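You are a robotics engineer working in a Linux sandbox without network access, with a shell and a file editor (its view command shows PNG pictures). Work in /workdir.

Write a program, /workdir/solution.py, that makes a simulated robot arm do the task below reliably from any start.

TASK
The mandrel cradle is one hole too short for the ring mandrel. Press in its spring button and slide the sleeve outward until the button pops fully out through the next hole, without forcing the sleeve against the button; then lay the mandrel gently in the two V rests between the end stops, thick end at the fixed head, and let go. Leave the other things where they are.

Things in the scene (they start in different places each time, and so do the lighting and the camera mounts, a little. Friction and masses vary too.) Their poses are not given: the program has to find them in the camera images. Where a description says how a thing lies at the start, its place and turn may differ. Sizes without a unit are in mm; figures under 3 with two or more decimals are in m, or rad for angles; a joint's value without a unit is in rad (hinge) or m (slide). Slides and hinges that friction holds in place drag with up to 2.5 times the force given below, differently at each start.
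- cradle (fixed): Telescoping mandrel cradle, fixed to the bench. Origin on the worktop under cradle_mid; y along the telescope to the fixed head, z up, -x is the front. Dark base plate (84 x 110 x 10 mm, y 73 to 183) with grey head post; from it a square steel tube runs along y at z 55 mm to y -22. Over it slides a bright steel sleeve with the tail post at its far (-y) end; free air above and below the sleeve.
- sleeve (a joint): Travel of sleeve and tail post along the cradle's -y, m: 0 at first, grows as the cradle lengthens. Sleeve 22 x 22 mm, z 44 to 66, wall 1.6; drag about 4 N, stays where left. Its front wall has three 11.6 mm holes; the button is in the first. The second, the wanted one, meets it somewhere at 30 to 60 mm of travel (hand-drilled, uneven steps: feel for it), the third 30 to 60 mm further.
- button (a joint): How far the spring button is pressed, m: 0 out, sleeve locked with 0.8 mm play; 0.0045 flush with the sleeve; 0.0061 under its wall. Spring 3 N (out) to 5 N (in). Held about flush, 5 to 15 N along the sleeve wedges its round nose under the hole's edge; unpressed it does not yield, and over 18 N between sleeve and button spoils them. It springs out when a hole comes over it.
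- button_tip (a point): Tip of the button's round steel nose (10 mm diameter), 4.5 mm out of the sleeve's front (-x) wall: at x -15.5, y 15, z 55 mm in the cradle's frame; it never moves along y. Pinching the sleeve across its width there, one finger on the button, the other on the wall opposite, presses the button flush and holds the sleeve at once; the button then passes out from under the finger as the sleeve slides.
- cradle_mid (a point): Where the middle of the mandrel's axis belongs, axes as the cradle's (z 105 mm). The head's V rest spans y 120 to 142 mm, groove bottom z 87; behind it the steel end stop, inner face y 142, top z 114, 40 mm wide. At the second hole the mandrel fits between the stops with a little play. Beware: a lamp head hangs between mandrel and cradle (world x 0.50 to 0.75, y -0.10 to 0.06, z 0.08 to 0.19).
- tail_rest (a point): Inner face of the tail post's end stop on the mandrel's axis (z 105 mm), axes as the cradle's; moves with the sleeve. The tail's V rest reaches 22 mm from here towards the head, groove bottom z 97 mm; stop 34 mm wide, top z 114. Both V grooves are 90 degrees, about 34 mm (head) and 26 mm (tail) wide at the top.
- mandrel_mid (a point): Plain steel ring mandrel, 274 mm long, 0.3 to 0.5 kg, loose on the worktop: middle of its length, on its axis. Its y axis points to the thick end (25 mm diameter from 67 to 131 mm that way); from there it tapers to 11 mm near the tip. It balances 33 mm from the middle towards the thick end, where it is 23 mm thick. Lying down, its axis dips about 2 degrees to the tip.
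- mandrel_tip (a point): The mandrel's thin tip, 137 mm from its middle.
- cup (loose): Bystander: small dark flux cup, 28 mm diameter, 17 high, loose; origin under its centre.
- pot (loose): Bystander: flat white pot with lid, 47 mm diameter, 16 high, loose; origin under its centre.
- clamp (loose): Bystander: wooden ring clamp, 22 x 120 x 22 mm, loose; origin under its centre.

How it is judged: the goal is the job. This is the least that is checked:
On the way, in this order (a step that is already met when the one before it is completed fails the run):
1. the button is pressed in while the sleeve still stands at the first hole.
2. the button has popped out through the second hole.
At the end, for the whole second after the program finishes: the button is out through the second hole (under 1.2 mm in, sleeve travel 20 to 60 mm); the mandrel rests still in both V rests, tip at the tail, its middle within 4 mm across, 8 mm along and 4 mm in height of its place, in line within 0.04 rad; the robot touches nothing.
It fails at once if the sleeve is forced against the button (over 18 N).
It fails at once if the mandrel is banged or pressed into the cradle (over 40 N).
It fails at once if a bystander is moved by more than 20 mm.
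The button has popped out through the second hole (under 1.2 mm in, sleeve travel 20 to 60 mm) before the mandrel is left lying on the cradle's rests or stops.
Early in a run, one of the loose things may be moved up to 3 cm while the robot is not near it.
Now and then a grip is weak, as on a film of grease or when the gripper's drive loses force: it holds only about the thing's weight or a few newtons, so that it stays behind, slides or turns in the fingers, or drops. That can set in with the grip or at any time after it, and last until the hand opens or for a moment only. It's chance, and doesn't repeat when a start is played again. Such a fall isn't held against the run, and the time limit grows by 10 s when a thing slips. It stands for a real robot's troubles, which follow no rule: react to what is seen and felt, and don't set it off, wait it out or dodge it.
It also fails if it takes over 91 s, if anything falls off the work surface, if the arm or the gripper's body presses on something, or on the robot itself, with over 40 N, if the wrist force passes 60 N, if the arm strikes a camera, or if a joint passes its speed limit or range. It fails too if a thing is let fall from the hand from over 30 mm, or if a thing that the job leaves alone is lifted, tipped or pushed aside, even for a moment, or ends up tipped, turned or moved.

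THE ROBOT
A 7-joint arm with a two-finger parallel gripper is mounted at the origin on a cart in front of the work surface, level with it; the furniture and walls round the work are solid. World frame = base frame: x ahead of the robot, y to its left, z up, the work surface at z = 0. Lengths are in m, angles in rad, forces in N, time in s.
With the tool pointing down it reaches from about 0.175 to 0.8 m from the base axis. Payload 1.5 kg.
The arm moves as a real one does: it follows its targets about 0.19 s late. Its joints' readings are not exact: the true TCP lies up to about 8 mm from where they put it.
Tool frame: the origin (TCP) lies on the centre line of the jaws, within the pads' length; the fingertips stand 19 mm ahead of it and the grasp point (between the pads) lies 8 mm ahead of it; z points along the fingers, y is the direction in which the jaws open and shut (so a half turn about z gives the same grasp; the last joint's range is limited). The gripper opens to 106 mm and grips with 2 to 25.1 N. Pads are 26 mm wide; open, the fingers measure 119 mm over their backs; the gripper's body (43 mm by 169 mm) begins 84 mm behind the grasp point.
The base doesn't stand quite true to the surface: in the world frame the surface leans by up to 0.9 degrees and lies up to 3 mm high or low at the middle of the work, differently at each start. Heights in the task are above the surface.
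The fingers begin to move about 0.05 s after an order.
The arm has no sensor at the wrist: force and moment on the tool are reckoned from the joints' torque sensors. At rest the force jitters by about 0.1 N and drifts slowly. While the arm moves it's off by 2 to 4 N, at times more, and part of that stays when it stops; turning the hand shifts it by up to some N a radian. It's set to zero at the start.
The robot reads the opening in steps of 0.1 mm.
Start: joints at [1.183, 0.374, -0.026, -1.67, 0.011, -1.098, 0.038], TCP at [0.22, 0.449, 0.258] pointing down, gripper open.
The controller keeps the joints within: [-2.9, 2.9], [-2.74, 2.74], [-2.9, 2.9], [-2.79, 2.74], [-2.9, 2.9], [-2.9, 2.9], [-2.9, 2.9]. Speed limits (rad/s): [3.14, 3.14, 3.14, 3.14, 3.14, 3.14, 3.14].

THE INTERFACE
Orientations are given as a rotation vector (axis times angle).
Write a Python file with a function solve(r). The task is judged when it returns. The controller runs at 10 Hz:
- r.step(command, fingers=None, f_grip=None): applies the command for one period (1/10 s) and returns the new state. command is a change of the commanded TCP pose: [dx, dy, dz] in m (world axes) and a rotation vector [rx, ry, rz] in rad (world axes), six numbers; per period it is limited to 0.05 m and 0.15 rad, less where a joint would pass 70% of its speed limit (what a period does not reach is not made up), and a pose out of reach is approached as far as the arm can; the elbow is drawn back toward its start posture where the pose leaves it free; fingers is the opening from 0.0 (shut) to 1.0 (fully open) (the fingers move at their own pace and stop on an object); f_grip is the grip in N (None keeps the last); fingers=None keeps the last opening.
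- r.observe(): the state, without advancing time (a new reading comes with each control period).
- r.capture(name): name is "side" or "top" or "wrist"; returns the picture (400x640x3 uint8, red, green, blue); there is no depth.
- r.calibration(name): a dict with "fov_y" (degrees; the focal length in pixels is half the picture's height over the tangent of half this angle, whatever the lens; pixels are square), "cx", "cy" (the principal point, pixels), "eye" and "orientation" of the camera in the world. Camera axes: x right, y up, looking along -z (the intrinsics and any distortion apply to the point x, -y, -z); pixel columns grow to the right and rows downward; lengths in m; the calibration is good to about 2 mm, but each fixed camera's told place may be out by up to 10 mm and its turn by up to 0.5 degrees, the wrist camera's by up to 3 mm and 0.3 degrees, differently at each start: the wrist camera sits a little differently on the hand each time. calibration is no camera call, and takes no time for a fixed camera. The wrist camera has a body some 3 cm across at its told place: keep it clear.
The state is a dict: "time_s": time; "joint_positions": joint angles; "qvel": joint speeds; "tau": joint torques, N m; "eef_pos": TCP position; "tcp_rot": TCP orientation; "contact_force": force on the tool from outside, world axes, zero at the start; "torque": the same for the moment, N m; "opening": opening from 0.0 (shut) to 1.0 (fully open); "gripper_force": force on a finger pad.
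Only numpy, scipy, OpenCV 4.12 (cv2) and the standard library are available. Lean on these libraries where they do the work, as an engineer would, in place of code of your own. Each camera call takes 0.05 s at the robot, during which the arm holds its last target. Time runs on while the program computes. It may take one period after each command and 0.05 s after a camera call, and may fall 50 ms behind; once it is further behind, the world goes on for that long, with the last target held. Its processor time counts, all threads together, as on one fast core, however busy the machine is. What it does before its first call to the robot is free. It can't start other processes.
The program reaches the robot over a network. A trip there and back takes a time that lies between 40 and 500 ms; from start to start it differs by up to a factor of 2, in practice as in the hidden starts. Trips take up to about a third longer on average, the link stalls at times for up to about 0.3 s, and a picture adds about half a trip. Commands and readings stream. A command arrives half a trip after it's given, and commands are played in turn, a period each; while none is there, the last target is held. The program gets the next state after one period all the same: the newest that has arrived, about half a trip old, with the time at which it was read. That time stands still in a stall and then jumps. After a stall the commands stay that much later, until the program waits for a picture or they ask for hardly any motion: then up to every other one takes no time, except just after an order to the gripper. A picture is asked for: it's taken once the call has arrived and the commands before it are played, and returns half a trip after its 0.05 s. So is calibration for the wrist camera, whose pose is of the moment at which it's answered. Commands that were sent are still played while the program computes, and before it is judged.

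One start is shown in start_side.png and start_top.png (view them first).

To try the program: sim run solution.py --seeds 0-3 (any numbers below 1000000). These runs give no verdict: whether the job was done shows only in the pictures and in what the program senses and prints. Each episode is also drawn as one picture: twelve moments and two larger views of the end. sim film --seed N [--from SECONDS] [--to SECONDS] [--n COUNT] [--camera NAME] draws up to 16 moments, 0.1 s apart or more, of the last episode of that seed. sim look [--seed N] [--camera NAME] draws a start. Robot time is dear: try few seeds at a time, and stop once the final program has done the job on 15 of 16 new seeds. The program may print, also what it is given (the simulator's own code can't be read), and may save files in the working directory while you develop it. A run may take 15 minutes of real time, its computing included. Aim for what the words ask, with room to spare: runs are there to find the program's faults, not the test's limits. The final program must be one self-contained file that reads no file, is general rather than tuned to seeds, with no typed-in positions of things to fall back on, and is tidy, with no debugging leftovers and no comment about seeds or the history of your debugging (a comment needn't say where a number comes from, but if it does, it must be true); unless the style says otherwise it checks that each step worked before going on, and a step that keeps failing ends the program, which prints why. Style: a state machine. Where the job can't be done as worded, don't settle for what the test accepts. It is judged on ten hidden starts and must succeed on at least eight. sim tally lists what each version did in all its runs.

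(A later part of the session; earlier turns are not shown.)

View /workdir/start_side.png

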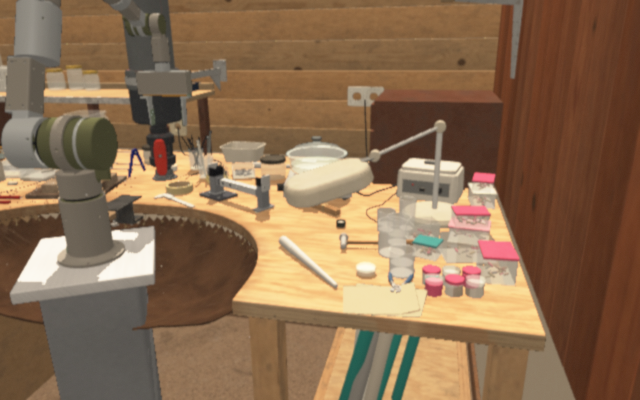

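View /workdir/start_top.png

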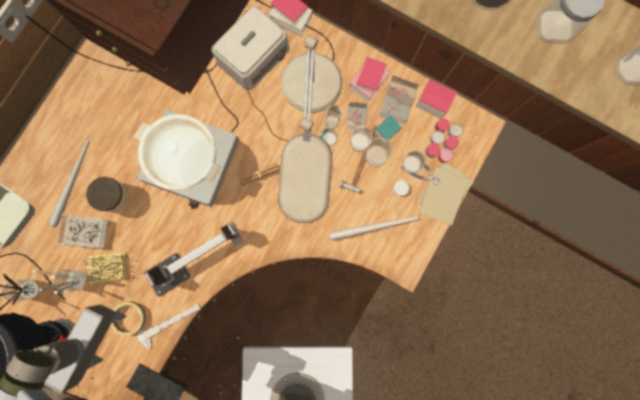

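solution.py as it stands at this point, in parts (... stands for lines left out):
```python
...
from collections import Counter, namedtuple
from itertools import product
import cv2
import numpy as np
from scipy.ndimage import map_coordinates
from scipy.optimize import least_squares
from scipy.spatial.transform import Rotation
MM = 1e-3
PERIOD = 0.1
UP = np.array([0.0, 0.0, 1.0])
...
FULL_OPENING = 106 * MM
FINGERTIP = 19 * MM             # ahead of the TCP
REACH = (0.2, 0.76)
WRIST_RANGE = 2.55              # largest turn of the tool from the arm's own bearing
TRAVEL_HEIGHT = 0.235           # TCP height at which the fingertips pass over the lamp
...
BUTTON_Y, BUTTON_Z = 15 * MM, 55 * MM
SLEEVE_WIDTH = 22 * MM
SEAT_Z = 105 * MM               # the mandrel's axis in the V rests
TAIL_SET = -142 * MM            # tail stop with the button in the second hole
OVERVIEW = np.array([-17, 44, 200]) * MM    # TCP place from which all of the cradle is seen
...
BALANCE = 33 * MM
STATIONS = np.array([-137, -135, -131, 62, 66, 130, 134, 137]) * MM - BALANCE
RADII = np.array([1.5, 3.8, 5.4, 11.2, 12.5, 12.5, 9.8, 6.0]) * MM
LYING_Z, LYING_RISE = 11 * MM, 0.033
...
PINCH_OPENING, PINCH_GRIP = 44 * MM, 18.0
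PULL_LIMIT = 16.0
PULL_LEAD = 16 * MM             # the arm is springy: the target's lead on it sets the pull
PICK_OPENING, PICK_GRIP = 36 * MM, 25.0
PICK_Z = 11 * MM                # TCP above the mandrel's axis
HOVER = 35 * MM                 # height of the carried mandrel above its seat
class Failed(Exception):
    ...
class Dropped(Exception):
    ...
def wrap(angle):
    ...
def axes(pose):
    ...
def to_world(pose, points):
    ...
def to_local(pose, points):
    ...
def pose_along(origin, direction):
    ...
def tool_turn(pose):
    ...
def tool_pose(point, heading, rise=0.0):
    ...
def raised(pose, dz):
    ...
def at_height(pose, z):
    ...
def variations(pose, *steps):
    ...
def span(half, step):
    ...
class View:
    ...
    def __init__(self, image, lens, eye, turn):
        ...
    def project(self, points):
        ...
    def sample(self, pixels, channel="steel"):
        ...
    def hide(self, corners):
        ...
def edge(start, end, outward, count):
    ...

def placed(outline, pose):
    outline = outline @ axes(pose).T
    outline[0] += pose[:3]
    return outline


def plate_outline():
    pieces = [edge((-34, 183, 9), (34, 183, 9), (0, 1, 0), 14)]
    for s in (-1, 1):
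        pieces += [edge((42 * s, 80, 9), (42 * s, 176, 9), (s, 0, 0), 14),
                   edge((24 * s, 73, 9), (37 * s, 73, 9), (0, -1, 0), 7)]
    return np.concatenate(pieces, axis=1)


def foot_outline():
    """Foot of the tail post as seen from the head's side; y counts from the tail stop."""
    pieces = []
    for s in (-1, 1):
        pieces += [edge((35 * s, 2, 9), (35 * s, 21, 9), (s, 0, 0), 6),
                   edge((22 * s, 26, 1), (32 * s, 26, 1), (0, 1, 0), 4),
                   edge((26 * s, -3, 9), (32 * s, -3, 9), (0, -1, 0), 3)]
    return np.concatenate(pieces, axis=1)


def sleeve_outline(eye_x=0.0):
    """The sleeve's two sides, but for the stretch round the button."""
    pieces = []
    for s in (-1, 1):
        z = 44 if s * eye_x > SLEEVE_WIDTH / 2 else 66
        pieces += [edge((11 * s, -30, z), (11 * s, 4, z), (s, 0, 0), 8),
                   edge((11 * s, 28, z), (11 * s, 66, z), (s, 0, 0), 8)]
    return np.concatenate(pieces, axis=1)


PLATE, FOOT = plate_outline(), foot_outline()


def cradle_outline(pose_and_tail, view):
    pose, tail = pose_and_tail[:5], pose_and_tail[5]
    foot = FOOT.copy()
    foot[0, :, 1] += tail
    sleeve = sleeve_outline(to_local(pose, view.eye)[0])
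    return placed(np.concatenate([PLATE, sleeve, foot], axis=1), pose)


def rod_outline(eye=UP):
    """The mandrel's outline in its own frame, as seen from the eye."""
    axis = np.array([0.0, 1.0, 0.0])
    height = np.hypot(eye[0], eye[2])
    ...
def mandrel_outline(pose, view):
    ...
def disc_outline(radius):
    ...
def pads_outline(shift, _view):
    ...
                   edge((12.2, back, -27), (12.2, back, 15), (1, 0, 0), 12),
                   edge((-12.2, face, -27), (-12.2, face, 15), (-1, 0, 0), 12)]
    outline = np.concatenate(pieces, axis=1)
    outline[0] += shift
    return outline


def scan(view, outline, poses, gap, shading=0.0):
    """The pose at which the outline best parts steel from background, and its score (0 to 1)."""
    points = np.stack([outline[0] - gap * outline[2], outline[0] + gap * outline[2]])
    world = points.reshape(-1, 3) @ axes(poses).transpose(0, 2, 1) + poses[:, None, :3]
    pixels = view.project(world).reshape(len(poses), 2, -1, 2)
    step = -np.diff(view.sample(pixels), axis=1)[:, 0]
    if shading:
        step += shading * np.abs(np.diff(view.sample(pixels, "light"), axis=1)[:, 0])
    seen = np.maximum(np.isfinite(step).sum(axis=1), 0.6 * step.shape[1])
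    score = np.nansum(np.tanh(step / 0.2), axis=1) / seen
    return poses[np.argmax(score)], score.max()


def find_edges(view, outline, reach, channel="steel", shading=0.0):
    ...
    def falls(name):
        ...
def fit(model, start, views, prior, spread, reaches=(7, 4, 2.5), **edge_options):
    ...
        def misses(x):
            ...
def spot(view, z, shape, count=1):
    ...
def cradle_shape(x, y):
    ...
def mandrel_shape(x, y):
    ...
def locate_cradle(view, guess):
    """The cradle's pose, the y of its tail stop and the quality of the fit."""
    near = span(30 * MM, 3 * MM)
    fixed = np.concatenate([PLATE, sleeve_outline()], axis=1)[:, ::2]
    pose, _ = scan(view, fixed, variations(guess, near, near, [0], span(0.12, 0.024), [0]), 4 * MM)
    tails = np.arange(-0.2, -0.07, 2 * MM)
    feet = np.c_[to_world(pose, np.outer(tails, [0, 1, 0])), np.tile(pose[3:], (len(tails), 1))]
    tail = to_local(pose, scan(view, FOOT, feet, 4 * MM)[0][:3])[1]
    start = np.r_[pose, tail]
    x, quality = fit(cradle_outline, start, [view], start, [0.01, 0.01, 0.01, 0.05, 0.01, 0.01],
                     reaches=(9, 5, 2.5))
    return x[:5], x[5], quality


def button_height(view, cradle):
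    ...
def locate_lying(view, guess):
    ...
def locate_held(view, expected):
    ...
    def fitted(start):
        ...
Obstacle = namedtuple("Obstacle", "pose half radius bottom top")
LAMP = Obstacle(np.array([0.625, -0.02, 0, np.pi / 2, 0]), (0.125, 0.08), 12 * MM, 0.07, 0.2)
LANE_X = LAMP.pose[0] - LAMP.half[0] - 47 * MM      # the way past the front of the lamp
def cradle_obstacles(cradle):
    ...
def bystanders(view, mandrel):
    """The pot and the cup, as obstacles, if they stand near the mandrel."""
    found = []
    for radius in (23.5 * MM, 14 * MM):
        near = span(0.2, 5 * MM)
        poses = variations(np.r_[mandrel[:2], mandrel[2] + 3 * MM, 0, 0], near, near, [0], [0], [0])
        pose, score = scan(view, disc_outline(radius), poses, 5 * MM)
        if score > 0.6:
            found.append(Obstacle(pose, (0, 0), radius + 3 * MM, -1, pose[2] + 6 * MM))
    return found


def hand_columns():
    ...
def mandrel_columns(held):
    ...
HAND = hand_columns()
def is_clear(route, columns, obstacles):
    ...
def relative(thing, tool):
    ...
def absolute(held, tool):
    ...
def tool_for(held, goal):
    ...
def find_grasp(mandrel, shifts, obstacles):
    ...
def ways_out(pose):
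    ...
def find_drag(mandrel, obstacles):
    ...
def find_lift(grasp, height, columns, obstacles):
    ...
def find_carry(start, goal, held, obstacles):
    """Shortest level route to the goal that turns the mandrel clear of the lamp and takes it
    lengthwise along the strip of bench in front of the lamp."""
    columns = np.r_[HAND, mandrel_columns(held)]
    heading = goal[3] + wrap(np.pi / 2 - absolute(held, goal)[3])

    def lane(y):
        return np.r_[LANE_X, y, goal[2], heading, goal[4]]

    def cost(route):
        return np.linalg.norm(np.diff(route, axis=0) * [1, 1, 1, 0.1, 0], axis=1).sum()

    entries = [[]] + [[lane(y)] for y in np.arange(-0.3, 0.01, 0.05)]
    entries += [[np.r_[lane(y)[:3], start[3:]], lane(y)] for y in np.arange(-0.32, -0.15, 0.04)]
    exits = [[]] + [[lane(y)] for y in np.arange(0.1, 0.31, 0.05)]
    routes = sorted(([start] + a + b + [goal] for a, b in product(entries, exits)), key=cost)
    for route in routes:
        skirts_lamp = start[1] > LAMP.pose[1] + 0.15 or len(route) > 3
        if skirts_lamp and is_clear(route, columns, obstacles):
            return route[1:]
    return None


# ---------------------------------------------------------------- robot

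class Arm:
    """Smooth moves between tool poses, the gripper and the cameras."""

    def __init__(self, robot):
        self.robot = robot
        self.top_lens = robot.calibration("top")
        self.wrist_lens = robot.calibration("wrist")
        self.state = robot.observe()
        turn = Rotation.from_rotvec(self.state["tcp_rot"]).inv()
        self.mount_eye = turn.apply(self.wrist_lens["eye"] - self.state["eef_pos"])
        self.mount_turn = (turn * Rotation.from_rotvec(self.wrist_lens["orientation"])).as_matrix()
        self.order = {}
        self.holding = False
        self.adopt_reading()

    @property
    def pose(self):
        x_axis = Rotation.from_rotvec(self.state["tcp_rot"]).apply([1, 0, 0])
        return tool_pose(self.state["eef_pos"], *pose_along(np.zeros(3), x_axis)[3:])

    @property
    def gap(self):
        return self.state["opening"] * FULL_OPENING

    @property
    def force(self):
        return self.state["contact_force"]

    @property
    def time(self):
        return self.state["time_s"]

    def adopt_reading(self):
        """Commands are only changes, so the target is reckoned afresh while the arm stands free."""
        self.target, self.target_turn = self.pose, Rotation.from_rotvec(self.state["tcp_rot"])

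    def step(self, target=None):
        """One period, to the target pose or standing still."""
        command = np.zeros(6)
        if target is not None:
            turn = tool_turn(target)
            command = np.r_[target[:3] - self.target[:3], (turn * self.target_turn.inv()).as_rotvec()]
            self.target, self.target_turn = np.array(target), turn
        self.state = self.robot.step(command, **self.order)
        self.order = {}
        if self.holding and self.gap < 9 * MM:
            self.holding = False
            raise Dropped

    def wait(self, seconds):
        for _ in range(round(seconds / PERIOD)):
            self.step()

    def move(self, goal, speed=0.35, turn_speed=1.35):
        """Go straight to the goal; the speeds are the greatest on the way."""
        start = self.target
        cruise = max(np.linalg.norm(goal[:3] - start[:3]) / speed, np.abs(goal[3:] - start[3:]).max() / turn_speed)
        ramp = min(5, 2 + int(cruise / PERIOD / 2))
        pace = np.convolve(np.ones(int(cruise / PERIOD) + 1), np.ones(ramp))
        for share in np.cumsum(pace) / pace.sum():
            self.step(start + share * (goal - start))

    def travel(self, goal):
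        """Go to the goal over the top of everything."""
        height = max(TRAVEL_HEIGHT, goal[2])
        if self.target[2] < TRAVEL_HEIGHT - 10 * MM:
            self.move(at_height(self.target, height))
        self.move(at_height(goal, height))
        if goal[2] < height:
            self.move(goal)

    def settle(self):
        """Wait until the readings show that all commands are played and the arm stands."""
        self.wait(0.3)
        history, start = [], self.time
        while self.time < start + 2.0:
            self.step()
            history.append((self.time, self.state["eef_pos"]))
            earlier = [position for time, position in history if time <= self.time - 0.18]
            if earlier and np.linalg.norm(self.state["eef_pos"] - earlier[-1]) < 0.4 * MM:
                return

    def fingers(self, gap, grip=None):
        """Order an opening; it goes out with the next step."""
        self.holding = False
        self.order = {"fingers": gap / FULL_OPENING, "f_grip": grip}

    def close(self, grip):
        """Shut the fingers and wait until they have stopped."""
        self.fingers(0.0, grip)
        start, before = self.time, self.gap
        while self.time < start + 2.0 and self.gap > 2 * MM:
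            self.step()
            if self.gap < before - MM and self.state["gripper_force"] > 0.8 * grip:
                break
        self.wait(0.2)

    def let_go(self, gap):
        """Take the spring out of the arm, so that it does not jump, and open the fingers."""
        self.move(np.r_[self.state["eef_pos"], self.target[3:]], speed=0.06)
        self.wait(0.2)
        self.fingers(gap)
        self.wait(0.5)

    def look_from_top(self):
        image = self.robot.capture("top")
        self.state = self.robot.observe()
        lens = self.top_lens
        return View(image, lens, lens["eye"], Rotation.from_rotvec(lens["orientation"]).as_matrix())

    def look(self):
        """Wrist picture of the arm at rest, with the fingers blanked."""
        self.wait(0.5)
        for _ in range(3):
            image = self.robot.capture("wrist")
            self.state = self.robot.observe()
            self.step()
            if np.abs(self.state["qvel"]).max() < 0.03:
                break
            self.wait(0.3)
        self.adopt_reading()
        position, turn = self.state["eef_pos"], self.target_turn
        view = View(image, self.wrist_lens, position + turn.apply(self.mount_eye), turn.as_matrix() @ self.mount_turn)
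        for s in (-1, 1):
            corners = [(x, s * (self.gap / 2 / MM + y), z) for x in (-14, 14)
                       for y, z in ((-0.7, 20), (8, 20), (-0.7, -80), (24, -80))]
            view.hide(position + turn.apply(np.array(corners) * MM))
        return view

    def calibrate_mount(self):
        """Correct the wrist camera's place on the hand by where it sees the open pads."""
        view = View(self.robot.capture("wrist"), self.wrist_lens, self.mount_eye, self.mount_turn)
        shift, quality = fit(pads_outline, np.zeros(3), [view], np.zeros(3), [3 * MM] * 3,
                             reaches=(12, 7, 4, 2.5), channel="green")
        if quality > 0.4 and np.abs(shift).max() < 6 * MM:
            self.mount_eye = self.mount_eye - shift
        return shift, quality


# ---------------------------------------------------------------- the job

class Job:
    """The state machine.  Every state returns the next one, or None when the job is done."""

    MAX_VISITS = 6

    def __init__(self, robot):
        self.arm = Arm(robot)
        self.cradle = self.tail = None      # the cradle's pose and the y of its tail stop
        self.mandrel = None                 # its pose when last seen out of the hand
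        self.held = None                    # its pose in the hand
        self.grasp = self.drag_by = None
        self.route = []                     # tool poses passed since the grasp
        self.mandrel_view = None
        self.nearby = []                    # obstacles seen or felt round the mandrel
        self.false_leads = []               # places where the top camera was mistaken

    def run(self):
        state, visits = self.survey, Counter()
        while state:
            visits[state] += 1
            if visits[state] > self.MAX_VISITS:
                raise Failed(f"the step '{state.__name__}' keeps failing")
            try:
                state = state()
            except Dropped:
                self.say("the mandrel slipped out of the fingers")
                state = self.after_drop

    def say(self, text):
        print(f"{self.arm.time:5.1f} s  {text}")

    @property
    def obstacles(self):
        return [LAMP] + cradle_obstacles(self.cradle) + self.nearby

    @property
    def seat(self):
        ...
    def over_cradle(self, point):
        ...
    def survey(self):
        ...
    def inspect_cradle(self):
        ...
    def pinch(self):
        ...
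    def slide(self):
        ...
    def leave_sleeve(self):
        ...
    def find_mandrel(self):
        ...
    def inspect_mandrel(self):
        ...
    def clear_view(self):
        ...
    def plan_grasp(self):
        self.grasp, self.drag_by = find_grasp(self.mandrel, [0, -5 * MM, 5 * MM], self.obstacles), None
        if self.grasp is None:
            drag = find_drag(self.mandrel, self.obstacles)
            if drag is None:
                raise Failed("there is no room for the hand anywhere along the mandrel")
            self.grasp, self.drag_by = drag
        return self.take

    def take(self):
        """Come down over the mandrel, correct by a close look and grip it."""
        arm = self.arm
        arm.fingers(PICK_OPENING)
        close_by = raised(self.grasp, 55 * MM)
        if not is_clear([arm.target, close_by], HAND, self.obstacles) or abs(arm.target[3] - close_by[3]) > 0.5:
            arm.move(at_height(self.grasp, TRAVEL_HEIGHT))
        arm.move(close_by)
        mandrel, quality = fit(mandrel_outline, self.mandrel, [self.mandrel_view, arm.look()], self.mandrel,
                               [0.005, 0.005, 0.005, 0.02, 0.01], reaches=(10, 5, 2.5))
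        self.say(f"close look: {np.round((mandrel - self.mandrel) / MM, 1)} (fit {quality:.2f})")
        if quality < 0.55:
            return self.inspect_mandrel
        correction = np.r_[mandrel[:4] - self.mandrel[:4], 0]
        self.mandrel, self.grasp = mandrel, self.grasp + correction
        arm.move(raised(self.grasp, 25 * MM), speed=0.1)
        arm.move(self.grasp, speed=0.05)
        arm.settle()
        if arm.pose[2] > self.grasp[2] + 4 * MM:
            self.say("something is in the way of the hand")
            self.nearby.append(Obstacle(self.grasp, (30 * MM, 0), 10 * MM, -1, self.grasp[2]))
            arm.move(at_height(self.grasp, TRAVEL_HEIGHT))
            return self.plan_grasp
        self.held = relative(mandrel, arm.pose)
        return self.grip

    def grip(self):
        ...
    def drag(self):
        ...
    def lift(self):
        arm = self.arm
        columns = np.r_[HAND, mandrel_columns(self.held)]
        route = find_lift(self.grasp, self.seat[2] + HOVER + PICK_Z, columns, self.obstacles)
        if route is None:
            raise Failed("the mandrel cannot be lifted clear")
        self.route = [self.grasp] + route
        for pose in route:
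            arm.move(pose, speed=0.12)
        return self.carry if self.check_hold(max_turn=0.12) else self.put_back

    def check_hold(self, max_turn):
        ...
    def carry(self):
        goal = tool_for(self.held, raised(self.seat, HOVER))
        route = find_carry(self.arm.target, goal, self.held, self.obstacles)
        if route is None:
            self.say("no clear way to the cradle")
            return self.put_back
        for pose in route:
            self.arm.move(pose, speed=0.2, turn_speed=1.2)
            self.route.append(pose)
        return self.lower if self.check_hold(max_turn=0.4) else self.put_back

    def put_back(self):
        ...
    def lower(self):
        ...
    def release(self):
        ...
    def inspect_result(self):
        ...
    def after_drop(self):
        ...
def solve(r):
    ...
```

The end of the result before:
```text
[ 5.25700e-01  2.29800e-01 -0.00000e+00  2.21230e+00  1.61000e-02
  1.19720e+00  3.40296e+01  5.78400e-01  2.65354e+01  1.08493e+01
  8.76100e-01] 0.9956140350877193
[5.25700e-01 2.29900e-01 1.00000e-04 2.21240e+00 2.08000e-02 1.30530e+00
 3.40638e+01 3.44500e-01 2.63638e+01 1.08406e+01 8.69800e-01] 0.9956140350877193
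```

```bash
cd /workdir; python3 - <<'E'
s=open('solution.py').read()
def rep(a,b):
    global s
    assert s.count(a)>=1,a
    s=s.replace(a,b)
a=s.index('def plate_outline'); b=s.index('def sleeve_outline')
s=s[:a]+'''def plate_outline():
    """The base plate, whose bevelled rim shows a little inside its full size."""
    pieces = [edge((-34, 182.3, 9), (34, 182.3, 9), (0, 1, 0), 14)]
    for s in (-1, 1):
        pieces += [edge((41.2 * s, 80, 9), (41.2 * s, 176, 9), (s, 0, 0), 14),
                   edge((24 * s, 73.7, 9), (37 * s, 73.7, 9), (0, -1, 0), 7)]
    return np.concatenate(pieces, axis=1)


def foot_outline():
    """Foot of the tail post as seen from the head's side; y counts from the tail stop."""
    pieces = []
    for s in (-1, 1):
        pieces += [edge((34.4 * s, 2, 9), (34.4 * s, 19, 9), (s, 0, 0), 6),
                   edge((22 * s, 24, 1), (31 * s, 24, 1), (0, 1, 0), 4),
                   edge((26 * s, -2, 9), (31 * s, -2, 9), (0, -1, 0), 3)]
    return np.concatenate(pieces, axis=1)


'''+s[b:]
rep('''def cradle_outline(pose_and_tail, view):
    pose, tail = pose_and_tail[:5], pose_and_tail[5]
    foot = FOOT.copy()
    foot[0, :, 1] += tail
    sleeve = sleeve_outline(to_local(pose, view.eye)[0])
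    return placed(np.concatenate([PLATE, sleeve, foot], axis=1), pose)
''','''def cradle_outline(x, view):
    """x: the pose, the y of the tail stop, and how far a lean sets the feet aside of the sleeve."""
    pose, tail, lean = x[:5], x[5], x[6]
    plate, foot = PLATE.copy(), FOOT.copy()
    plate[0] += [lean, 0, 0]
    foot[0] += [lean, tail, 0]
    sleeve = sleeve_outline(to_local(pose, view.eye)[0])
    return placed(np.concatenate([plate, sleeve, foot], axis=1), pose)
''')
rep("start = np.r_[pose, tail]","start = np.r_[pose, tail, 0]")
rep("[0.01, 0.01, 0.01, 0.05, 0.01, 0.01],","[0.01, 0.01, 0.01, 0.05, 0.008, 0.01, 0.001],")
rep('''def scan(view, outline, poses, gap, shading=0.0):
    """The pose at which the outline best parts steel from background, and its score (0 to 1)."""''','''def scan(view, outline, poses, gap, channel="steel", shading=0.0):
    """The pose at which the outline best parts object from background, and its score (0 to 1)."""''')
rep("np.diff(view.sample(pixels), axis=1)","np.diff(view.sample(pixels, channel), axis=1)")
rep('''        shift, quality = fit(pads_outline, np.zeros(3), [view], np.zeros(3), [3 * MM] * 3,
                             reaches=(12, 7, 4, 2.5), channel="green")
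''','''        near = span(5 * MM, 1 * MM)
        shifts = variations(np.array([0, 0, 0, np.pi / 2, 0]), near, near, near, [0], [0])
        shift = scan(view, pads_outline(0, view), shifts, 1 * MM, channel="green")[0][:3]
        shift, quality = fit(pads_outline, shift, [view], shift, [3 * MM] * 3, reaches=(3, 2.5), channel="green")
''')
rep('''        pose, score = scan(view, disc_outline(radius), poses, 5 * MM)
''','''        local = to_local(mandrel, poses[:, :3])
        apart = np.hypot(local[:, 0], local[:, 1] - local[:, 1].clip(STATIONS[0], STATIONS[-1]))
        pose, score = scan(view, disc_outline(radius), poses[apart > radius + 4 * MM], 5 * MM)
''')
rep('''LANE_X =''','''LAMP_HEAD = LAMP._replace(half=(0.075, 0.03), radius=54 * MM)   # closer to its rounded shape
LANE_X =''')
rep('''    @property
    def obstacles(self):
        return [LAMP] + cradle_obstacles(self.cradle) + self.nearby
''','''    def plan(self, planner, *arguments, lamps=(LAMP, LAMP_HEAD)):
        """Run a planner among the obstacles, giving the lamp a wide berth if there is room."""
        for lamp in lamps:
            result = planner(*arguments, [lamp] + cradle_obstacles(self.cradle) + self.nearby)
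            if result is not None:
                return result
        return None
''')
rep('''find_grasp(self.mandrel, [0, -5 * MM, 5 * MM], self.obstacles), None''','''self.plan(find_grasp, self.mandrel, [0, -5 * MM, 5 * MM], lamps=[LAMP]), None''')
rep("find_drag(self.mandrel, self.obstacles)","self.plan(find_drag, self.mandrel)")
rep("is_clear([arm.target, close_by], HAND, self.obstacles)","self.plan(is_clear, [arm.target, close_by], HAND)")
rep("find_lift(self.grasp, self.seat[2] + HOVER + PICK_Z, columns, self.obstacles)","self.plan(find_lift, self.grasp, self.seat[2] + HOVER + PICK_Z, columns)")
rep("find_carry(self.arm.target, goal, self.held, self.obstacles)","self.plan(find_carry, self.arm.target, goal, self.held)")
open('solution.py','w').write(s)
E
cat > hook.py <<'E'

# ---- development hook: records pictures, fits and states
import pickle as _pk, os as _os, time as _tm
_fits=[]; _log=[]
_vi=View.__init__
def _init(self,image,lens,eye,turn):
    _vi(self,image,lens,eye,turn); self.raw=(image,lens,eye,turn)
View.__init__=_init
_fit=fit
def fit(model,start,views,*a,**k):
    x,q=_fit(model,start,views,*a,**k); _fits.append((model.__name__,x,q,views[-1].raw,np.array(start),_log[-1][1]['time_s'] if _log else 0)); return x,q
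_step=Arm.step
def _st(self,target=None):
    try: _step(self,target)
    finally: _log.append((self.target.copy(),self.state))
Arm.step=_st
_solve=solve
def solve(r):
    try: _solve(r)
    finally:
        n=f'/workdir/d/run_{_tm.time():.0f}_{_os.getpid()}.pkl'; _pk.dump((_fits,_log),open(n,'wb')); print(n)
E
cat > dev.sh <<'E'
cat solution.py hook.py > dev.py; sim run dev.py --seeds $1
E
cat > show.py <<'E'
import sys,pickle; from solution import *; import solution
F,L=pickle.load(open(sys.argv[1],'rb')); ims=[];seen={}
for f in F:
    k=id(f[3][0])
    if k not in seen or f[2]>seen[k][2]: seen[k]=f
for name,x,q,raw,st,t in seen.values():
    v=View(*raw); im=(255*(raw[0][:,:,::-1]/255.)**.8).astype('u1').copy()
    for p in v.project(getattr(solution,name)(x,v)[0]): 
        if abs(p).max()<2000: cv2.circle(im,tuple(p.round().astype(int)),1,(0,0,255),-1)
    im=im[:,100:540].copy(); cv2.putText(im,f'{t:.1f} {name} {q:.2f}',(5,15),0,.5,(255,255,255)); ims.append(im)
while len(ims)%4: ims.append(ims[0]*0)
cv2.imwrite('m.png',np.vstack([np.hstack(ims[i:i+4]) for i in range(0,len(ims),4)]))
E
bash dev.sh 1
```

```text
seed 1: ran (43.68 s, 0.98 s of it while the program computed)
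  peaks (forces smoothed over 0.04 s; joint_speed as a share of its limit): {'wrist_N': 16.13, 'joint_speed': 0.55}
  printed:
      0.1 s  pads seen [-2.4 -1.7 -2.8] mm from where they were expected (fit 0.84)
      3.2 s  cradle at [ 5.270e-01  2.300e-01 -2.000e-03  2.212e+00  8.000e-03], tail stop -107.8 mm, button 4.3 mm out (fit 1.00)
      6.3 s  pinched 22.0 mm with 18 N
      9.5 s  the sleeve is caught after 34.3 mm; drag 6.3 N, greatest pull 12.4 N
     12.4 s  cradle at [ 5.270e-01  2.310e-01 -2.000e-03  2.212e+00  1.200e-02], tail stop -142.3 mm, button 4.1 mm out (fit 1.00)
     19.5 s  mandrel at [ 0.443 -0.222  0.01  -2.063  0.031] (fit 1.00)
     21.3 s  close look: [-1.2 -1.1  2.2 -1.9 -2.1] (fit 0.95)
     24.0 s  gripped 22.1 mm with 14 N
     27.2 s  in the hand: [ -0.    0.  -15.3] mm, rise 0.027, gap 21.8 (fit 1.00)
     35.8 s  in the hand: [  0.2   0.  -13.5] mm, rise 0.000, gap 21.8 (fit 0.80)
     39.2 s  stopped -0.3 mm above the seat, pressing 19.1 N
     42.2 s  the mandrel lies [0.9 2.2 1.1] mm from its seat, 0.012 rad askew (fit 0.65)
     42.2 s  done: the mandrel lies in the lengthened cradle
    /workdir/d/run_1799214642_1827.pkl
seed 1 drawn, picture: /workdir/pics/film_4_1.png
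1 run
```

```bash
cd /workdir; python3 show.py d/run_1799214642_1827.pkl; cat > lg.py <<'E'
import sys,pickle,numpy as np
F,L=pickle.load(open(sys.argv[1],'rb')); a,b=map(float,sys.argv[2:4])
for t,s in L:
    if a<=s['time_s']<=b: print(round(s['time_s'],2),np.round(t[:3]*1e3,1),np.round(s['eef_pos']*1e3,1),np.round(s['contact_force'],1),np.round(s['torque'],2),round(s['opening']*106,1),round(s['gripper_force'],1))
E
python3 lg.py d/run_1799214642_1827.pkl 22.8 27.3;  python3 lg.py d/run_1799214642_1827.pkl 35.5 41
```

View /workdir/m.png

View /workdir/pics/film_4_1.png

```text
22.82 [ 442.1 -222.6   23.4] [ 442.  -222.6   25.6] [-2.5  5.4  0.7] [ 0.1   0.1  -0.47] 36.0 0.0
22.92 [ 442.1 -222.6   23.4] [ 442.  -222.6   24.2] [-2.3  6.8  1. ] [ 0.11  0.12 -0.53] 36.0 0.0
23.01 [ 442.1 -222.6   23.4] [ 442.1 -222.6   23.8] [-2.9  7.   1.4] [ 0.08  0.15 -0.58] 36.0 0.0
23.11 [ 442.1 -222.6   23.4] [ 442.  -222.6   23.4] [-3.   7.2  1.7] [ 0.08  0.18 -0.6 ] 36.0 0.0
23.22 [ 442.1 -222.6   23.4] [ 441.9 -222.5   23. ] [-2.3  6.7  1.2] [ 0.09  0.12 -0.55] 36.0 0.0
23.31 [ 442.1 -222.6   23.4] [ 441.7 -222.5   22.8] [-2.6  6.5  1.3] [ 0.08  0.15 -0.53] 36.0 0.0
23.42 [ 442.1 -222.6   23.4] [ 441.9 -222.5   23. ] [-2.3  6.5  1.2] [ 0.09  0.12 -0.52] 36.0 0.0
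23.48 [ 442.1 -222.6   23.4] [ 441.9 -222.6   23.1] [-2.5  6.9  1.2] [ 0.1   0.13 -0.54] 36.0 0.0
23.61 [ 442.1 -222.6   23.4] [ 442.  -222.6   23.3] [-2.5  7.   0.9] [ 0.11  0.12 -0.55] 36.0 0.0
23.71 [ 442.1 -222.6   23.4] [ 442.  -222.6   23.3] [-2.1  6.9  0.9] [ 0.12  0.12 -0.55] 23.9 0.0
23.81 [ 442.1 -222.6   23.4] [ 441.9 -222.5   23.4] [-2.9  6.7  1. ] [ 0.13  0.14 -0.57] 21.9 25.0
23.92 [ 442.1 -222.6   23.4] [ 442.  -222.5   23.4] [-2.9  6.8  0.8] [ 0.15  0.14 -0.58] 21.9 21.1
24.01 [ 442.1 -222.6   23.4] [ 442.  -222.5   23.4] [-2.9  6.9  0.9] [ 0.14  0.13 -0.58] 22.1 14.5
24.12 [ 442.1 -222.6   26.8] [ 442.  -222.5   23.4] [-2.8  6.8  0.5] [ 0.16  0.16 -0.57] 22.1 14.4
24.21 [ 442.1 -222.6   33.4] [ 442.  -222.5   23.4] [-3.   6.9  0.6] [ 0.17  0.15 -0.57] 22.1 14.4
24.3 [ 442.1 -222.6   43.4] [ 442.1 -222.5   23.5] [-2.9  6.8 -0.4] [ 0.18  0.07 -0.58] 22.1 14.4
24.41 [ 442.1 -222.6   50.1] [ 441.9 -222.1   25.7] [-3.3  6.8 -5. ] [ 0.23 -0.01 -0.6 ] 21.8 25.0
24.51 [ 442.1 -222.6   53.4] [ 440.9 -221.8   30.9] [-2.6  6.6 -5. ] [ 0.21  0.   -0.56] 21.8 25.0
24.62 [ 442.5 -226.4   53.4] [ 440.8 -221.6   39.7] [-3.3  6.1 -3.8] [ 0.21  0.08 -0.53] 21.8 25.0
24.72 [ 443.3 -233.8   53.4] [ 441.6 -222.7   47.1] [-4.1  6.7 -2.8] [ 0.12  0.12 -0.64] 21.8 25.0
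24.79 [ 444.5 -245.    53.4] [ 441.9 -222.9   50.6] [-3.9  6.1 -3.4] [ 0.19  0.09 -0.58] 21.8 25.0
24.89 [ 445.8 -256.2   53.4] [ 442.2 -224.5   52.5] [-2.6  6.2 -3.6] [ 0.24  0.04 -0.46] 21.8 25.0
25.02 [ 446.6 -263.7   53.4] [ 443.2 -232.5   53.9] [-2.7  6.9 -3. ] [ 0.2   0.1  -0.54] 21.8 25.0
25.11 [ 447.  -267.4   53.4] [ 444.4 -241.3   53.8] [-2.1  7.8 -3.1] [ 0.2   0.07 -0.58] 21.8 25.0
25.22 [ 447.  -267.4   55.8] [ 445.  -252.8   53.4] [-3.7  7.4 -2.9] [ 0.11  0.15 -0.68] 21.8 25.0
25.31 [ 447.  -267.4   60.6] [ 445.6 -260.4   53.3] [-2.4  6.1 -3.2] [ 0.1   0.07 -0.56] 21.8 25.0
25.4 [ 447.  -267.4   67.8] [ 446.1 -264.8   53.4] [-3.8  5.5 -4.1] [ 0.14  0.07 -0.58] 21.8 25.0
25.48 [ 447.  -267.4   77.4] [ 446.1 -266.2   54.2] [-3.4  6.6 -3.8] [ 0.17  0.08 -0.6 ] 21.8 25.0
25.62 [ 447.  -267.4   89.3] [ 446.2 -266.2   58.8] [-3.3  5.5 -4.9] [ 0.21  0.05 -0.49] 21.8 25.0
25.72 [ 447.  -267.4  101.3] [ 446.8 -266.8   65.9] [-1.9  6.4 -4.3] [ 0.19  0.01 -0.48] 21.8 25.0
25.81 [ 447.  -267.4  113.3] [ 446.8 -266.8   74.2] [-3.9  6.6 -4.6] [ 0.23  0.04 -0.6 ] 21.8 25.0
25.9 [ 447.  -267.4  125.2] [ 447.  -267.    84.1] [-4.2  7.  -4.7] [ 0.26  0.04 -0.66] 21.8 25.0
26.02 [ 447.  -267.4  134.8] [ 447.2 -267.2   97.8] [-3.5  4.9 -4.5] [ 0.18  0.04 -0.49] 21.8 25.0
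26.11 [ 447.  -267.4  142. ] [ 447.1 -267.2  108.6] [-3.5  5.4 -5.3] [ 0.26 -0.02 -0.5 ] 21.8 25.0
26.2 [ 447.  -267.4  146.8] [ 447.1 -267.3  119.3] [-2.8  7.3 -4.2] [ 0.24  0.01 -0.59] 21.8 25.0
26.32 [ 447.  -267.4  149.1] [ 447.  -267.6  131.2] [-1.6  6.3 -3.7] [ 0.19  0.02 -0.47] 21.8 25.0
26.42 [ 447.  -267.4  149.1] [ 446.8 -267.6  138.9] [-3.6  4.8 -3.9] [ 0.17  0.06 -0.49] 21.8 25.0
26.52 [ 447.  -267.4  149.1] [ 446.9 -267.4  144.3] [-2.7  5.3 -4.7] [ 0.23 -0.03 -0.46] 21.8 25.0
26.62 [ 447.  -267.4  149.1] [ 446.9 -267.4  147.3] [-2.7  5.7 -3.7] [ 0.17  0.04 -0.48] 21.8 25.0
26.71 [ 447.  -267.4  149.1] [ 446.8 -267.3  148.3] [-3.2  5.7 -3.5] [ 0.16  0.08 -0.51] 21.8 25.0
26.8 [ 447.  -267.4  149.1] [ 446.7 -267.2  148.6] [-3.2  5.  -3.3] [ 0.14  0.08 -0.46] 21.8 25.0
27.24 [ 447.  -267.4  149.1] [ 447.2 -267.5  149.3] [-3.   5.2 -4.2] [ 0.18  0.02 -0.48] 21.8 25.0
35.82 [507.5 256.1 153.4] [507.1 256.3 153.2] [ 0.   3.3 -3.6] [ 0.12  0.03 -0.13] 21.8 25.0
35.9 [507.2 256.1 150.8] [507.1 256.2 153.2] [ 0.2  3.4 -3.4] [ 0.11  0.02 -0.12] 21.8 25.0
36.01 [507.5 255.8 146.1] [507.2 256.1 153.3] [-0.1  3.4 -3.4] [ 0.12  0.03 -0.1 ] 21.8 25.0
36.11 [507.6 255.6 143.7] [507.1 256.3 152.9] [-0.1  3.1 -3.8] [ 0.06  0.02 -0.11] 21.8 25.0
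36.23 [507.6 255.6 143.7] [507.3 256.4 150.5] [ 0.8  4.1 -2.9] [ 0.15 -0.   -0.19] 21.8 25.0
36.33 [507.6 255.6 143.7] [507.  256.4 146.8] [ 0.7  3.1 -3.1] [ 0.14  0.01 -0.15] 21.8 25.0
36.42 [507.6 255.6 142.1] [507.3 255.7 144.5] [ 1.8  3.  -3.5] [ 0.1  -0.03 -0.23] 21.8 25.0
36.52 [507.6 255.6 140.5] [508. 255. 144.] [ 1.8  2.9 -4.6] [-0.01 -0.07 -0.21] 21.8 25.0
36.62 [507.6 255.6 138.9] [508.2 255.2 143.6] [ 2.   3.3 -4. ] [ 0.04 -0.07 -0.26] 21.8 25.0
36.71 [507.6 255.6 137.3] [508.  255.5 142.6] [ 1.7  3.  -3.1] [ 0.11 -0.03 -0.22] 21.8 25.0
36.82 [507.6 255.6 135.7] [507.8 255.5 140.8] [ 2.   3.2 -3.7] [ 0.06 -0.04 -0.25] 21.8 25.0
36.92 [507.6 255.6 134.1] [507.8 255.6 139.1] [ 2.   2.4 -2.6] [ 0.12 -0.01 -0.23] 21.8 25.0
37.02 [507.6 255.6 132.5] [507.8 255.7 137.7] [ 2.3  2.6 -2.7] [ 0.13 -0.03 -0.25] 21.8 25.0
37.12 [507.6 255.6 130.9] [507.8 255.7 135.9] [ 1.9  3.5 -3.1] [ 0.12 -0.04 -0.25] 21.8 25.0
37.23 [507.6 255.6 129.3] [507.8 255.7 134.4] [ 2.   3.3 -3.5] [ 0.08 -0.05 -0.25] 21.8 25.0
37.32 [507.6 255.6 127.7] [507.8 255.7 132.9] [ 2.1  3.7 -3.2] [ 0.1  -0.04 -0.28] 21.8 25.0
37.41 [507.6 255.6 126.1] [507.7 255.7 131.5] [ 2.1  4.4 -4. ] [ 0.07 -0.06 -0.27] 21.8 25.0
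37.52 [507.6 255.6 124.5] [507.8 255.7 129.9] [ 2.4  4.  -3.1] [ 0.12 -0.06 -0.32] 21.8 25.0
37.62 [507.6 255.6 122.9] [507.8 255.7 128.2] [ 2.4  3.6 -3.5] [ 0.07 -0.06 -0.29] 21.8 25.0
37.73 [507.6 255.6 121.3] [507.8 255.7 126.6] [ 2.   4.1 -3.2] [ 0.11 -0.05 -0.3 ] 21.8 25.0
37.81 [507.6 255.6 120.4] [507.8 255.7 125.3] [ 1.8  3.9 -3.1] [ 0.11 -0.04 -0.25] 21.8 25.0
37.92 [507.6 255.6 119.5] [507.8 255.7 123.6] [ 1.9  4.9 -3.3] [ 0.14 -0.04 -0.29] 21.8 25.0
38.01 [507.6 255.6 118.6] [507.9 255.7 122.2] [ 2.1  4.6 -3.4] [ 0.11 -0.08 -0.27] 21.8 25.0
38.11 [507.6 255.6 117.7] [508.  255.8 121.1] [ 2.4  4.1 -3.2] [ 0.09 -0.12 -0.27] 21.8 25.0
38.22 [507.6 255.6 116.8] [508.1 255.8 120.1] [ 2.6  4.3 -3. ] [ 0.11 -0.14 -0.27] 21.8 25.0
38.31 [507.6 255.6 115.9] [508.1 255.8 119.3] [ 3.8  3.4 -3.3] [ 0.03 -0.2  -0.31] 21.8 25.0
38.38 [507.6 255.6 115. ] [508.1 255.8 118.6] [ 3.7  2.9 -2.9] [ 0.02 -0.2  -0.27] 21.8 25.0
38.5 [507.6 255.6 114.1] [508.1 255.8 117.6] [ 3.   3.3 -2.6] [ 0.06 -0.21 -0.23] 21.8 25.0
38.62 [507.6 255.6 113.2] [508.3 256.  116.7] [ 3.   4.4 -0.5] [ 0.11 -0.21 -0.23] 21.8 25.0
38.73 [507.6 255.6 112.3] [508.3 256.  116.6] [1.6 4.2 3.8] [ 0.13  0.06 -0.23] 21.8 25.0
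38.81 [507.6 255.6 112.3] [508.3 256.  116.5] [0.5 3.9 7.9] [ 0.09  0.31 -0.22] 21.8 25.0
38.92 [507.6 255.6 112.3] [508.4 256.  116.4] [-0.8  3.7 12. ] [ 0.07  0.55 -0.22] 21.8 24.9
38.92 [507.6 255.6 112.3] [508.4 256.  116.4] [-0.8  3.7 12. ] [ 0.07  0.55 -0.22] 21.8 24.9
38.92 [507.6 255.6 112.3] [508.4 256.  116.4] [-0.8  3.7 12. ] [ 0.07  0.55 -0.22] 21.8 24.9
39.22 [507.6 255.6 112.3] [508.4 256.  116.4] [-2.2  3.6 16. ] [ 0.05  0.83 -0.21] 21.8 24.9
39.33 [508.  255.8 114.3] [508.4 256.  116.4] [-2.   3.5 16. ] [ 0.06  0.84 -0.2 ] 21.8 24.9
39.42 [508.4 256.  116.4] [508.4 256.  116.4] [-2.   3.4 15.9] [ 0.05  0.83 -0.2 ] 21.8 24.9
39.52 [508.4 256.  116.4] [508.4 256.  116.4] [-2.1  3.3 16.1] [ 0.06  0.85 -0.23] 21.8 24.9
39.6 [508.4 256.  116.4] [508.4 256.  116.3] [-2.2  3.2 16.1] [ 0.04  0.85 -0.22] 21.8 24.9
39.73 [508.4 256.  116.4] [508.4 256.  116.4] [-1.5  3.5 12.9] [ 0.02  0.73 -0.22] 21.8 24.9
39.8 [508.4 256.  116.4] [508.4 256.  116.4] [-0.8  3.9  9.3] [ 0.01  0.53 -0.21] 21.8 25.0
39.85 [508.4 256.  116.4] [508.4 256.  116.5] [-0.5  3.8  6.8] [ 0.    0.41 -0.17] 21.8 25.0
40.02 [508.4 256.  116.4] [508.5 256.  116.4] [ 1.7  3.7 -0.1] [ 0.07  0.   -0.31] 23.3 0.0
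40.12 [508.4 256.  116.4] [508.8 255.6 116.1] [2.1 3.4 0.3] [ 0.11 -0.04 -0.28] 39.0 0.0
40.22 [508.4 256.  120.1] [508.9 255.9 116.3] [1.6 3.8 0.7] [ 0.14 -0.03 -0.23] 43.4 0.0
40.33 [508.4 256.  127.6] [508.7 255.9 116.3] [1.2 3.7 0.1] [ 0.1  -0.03 -0.21] 43.9 0.0
40.41 [508.4 256.  138.9] [508.7 255.9 116.4] [1.1 3.7 0.4] [ 0.13 -0.02 -0.19] 43.9 0.0
40.52 [508.4 256.  150.1] [508.6 255.9 116.4] [1.3 4.  0.2] [ 0.13 -0.02 -0.2 ] 44.0 0.0
40.62 [508.4 256.  157.6] [508.2 255.8 116.9] [2.2 4.3 0.4] [ 0.15 -0.05 -0.28] 44.0 0.0
40.73 [508.4 256.  161.4] [507.9 255.6 121.1] [ 1.2  3.6 -1.5] [-0.   -0.07 -0.22] 44.0 0.0
40.8 [507.3 257.3 172.1] [508.2 255.8 127.3] [ 2.3  4.6 -1. ] [ 0.05 -0.07 -0.32] 44.0 0.0
40.92 [505.1 260.  193.7] [508.7 255.9 139.6] [ 3.   3.5 -0.5] [ 0.04 -0.1  -0.35] 44.0 0.0
```

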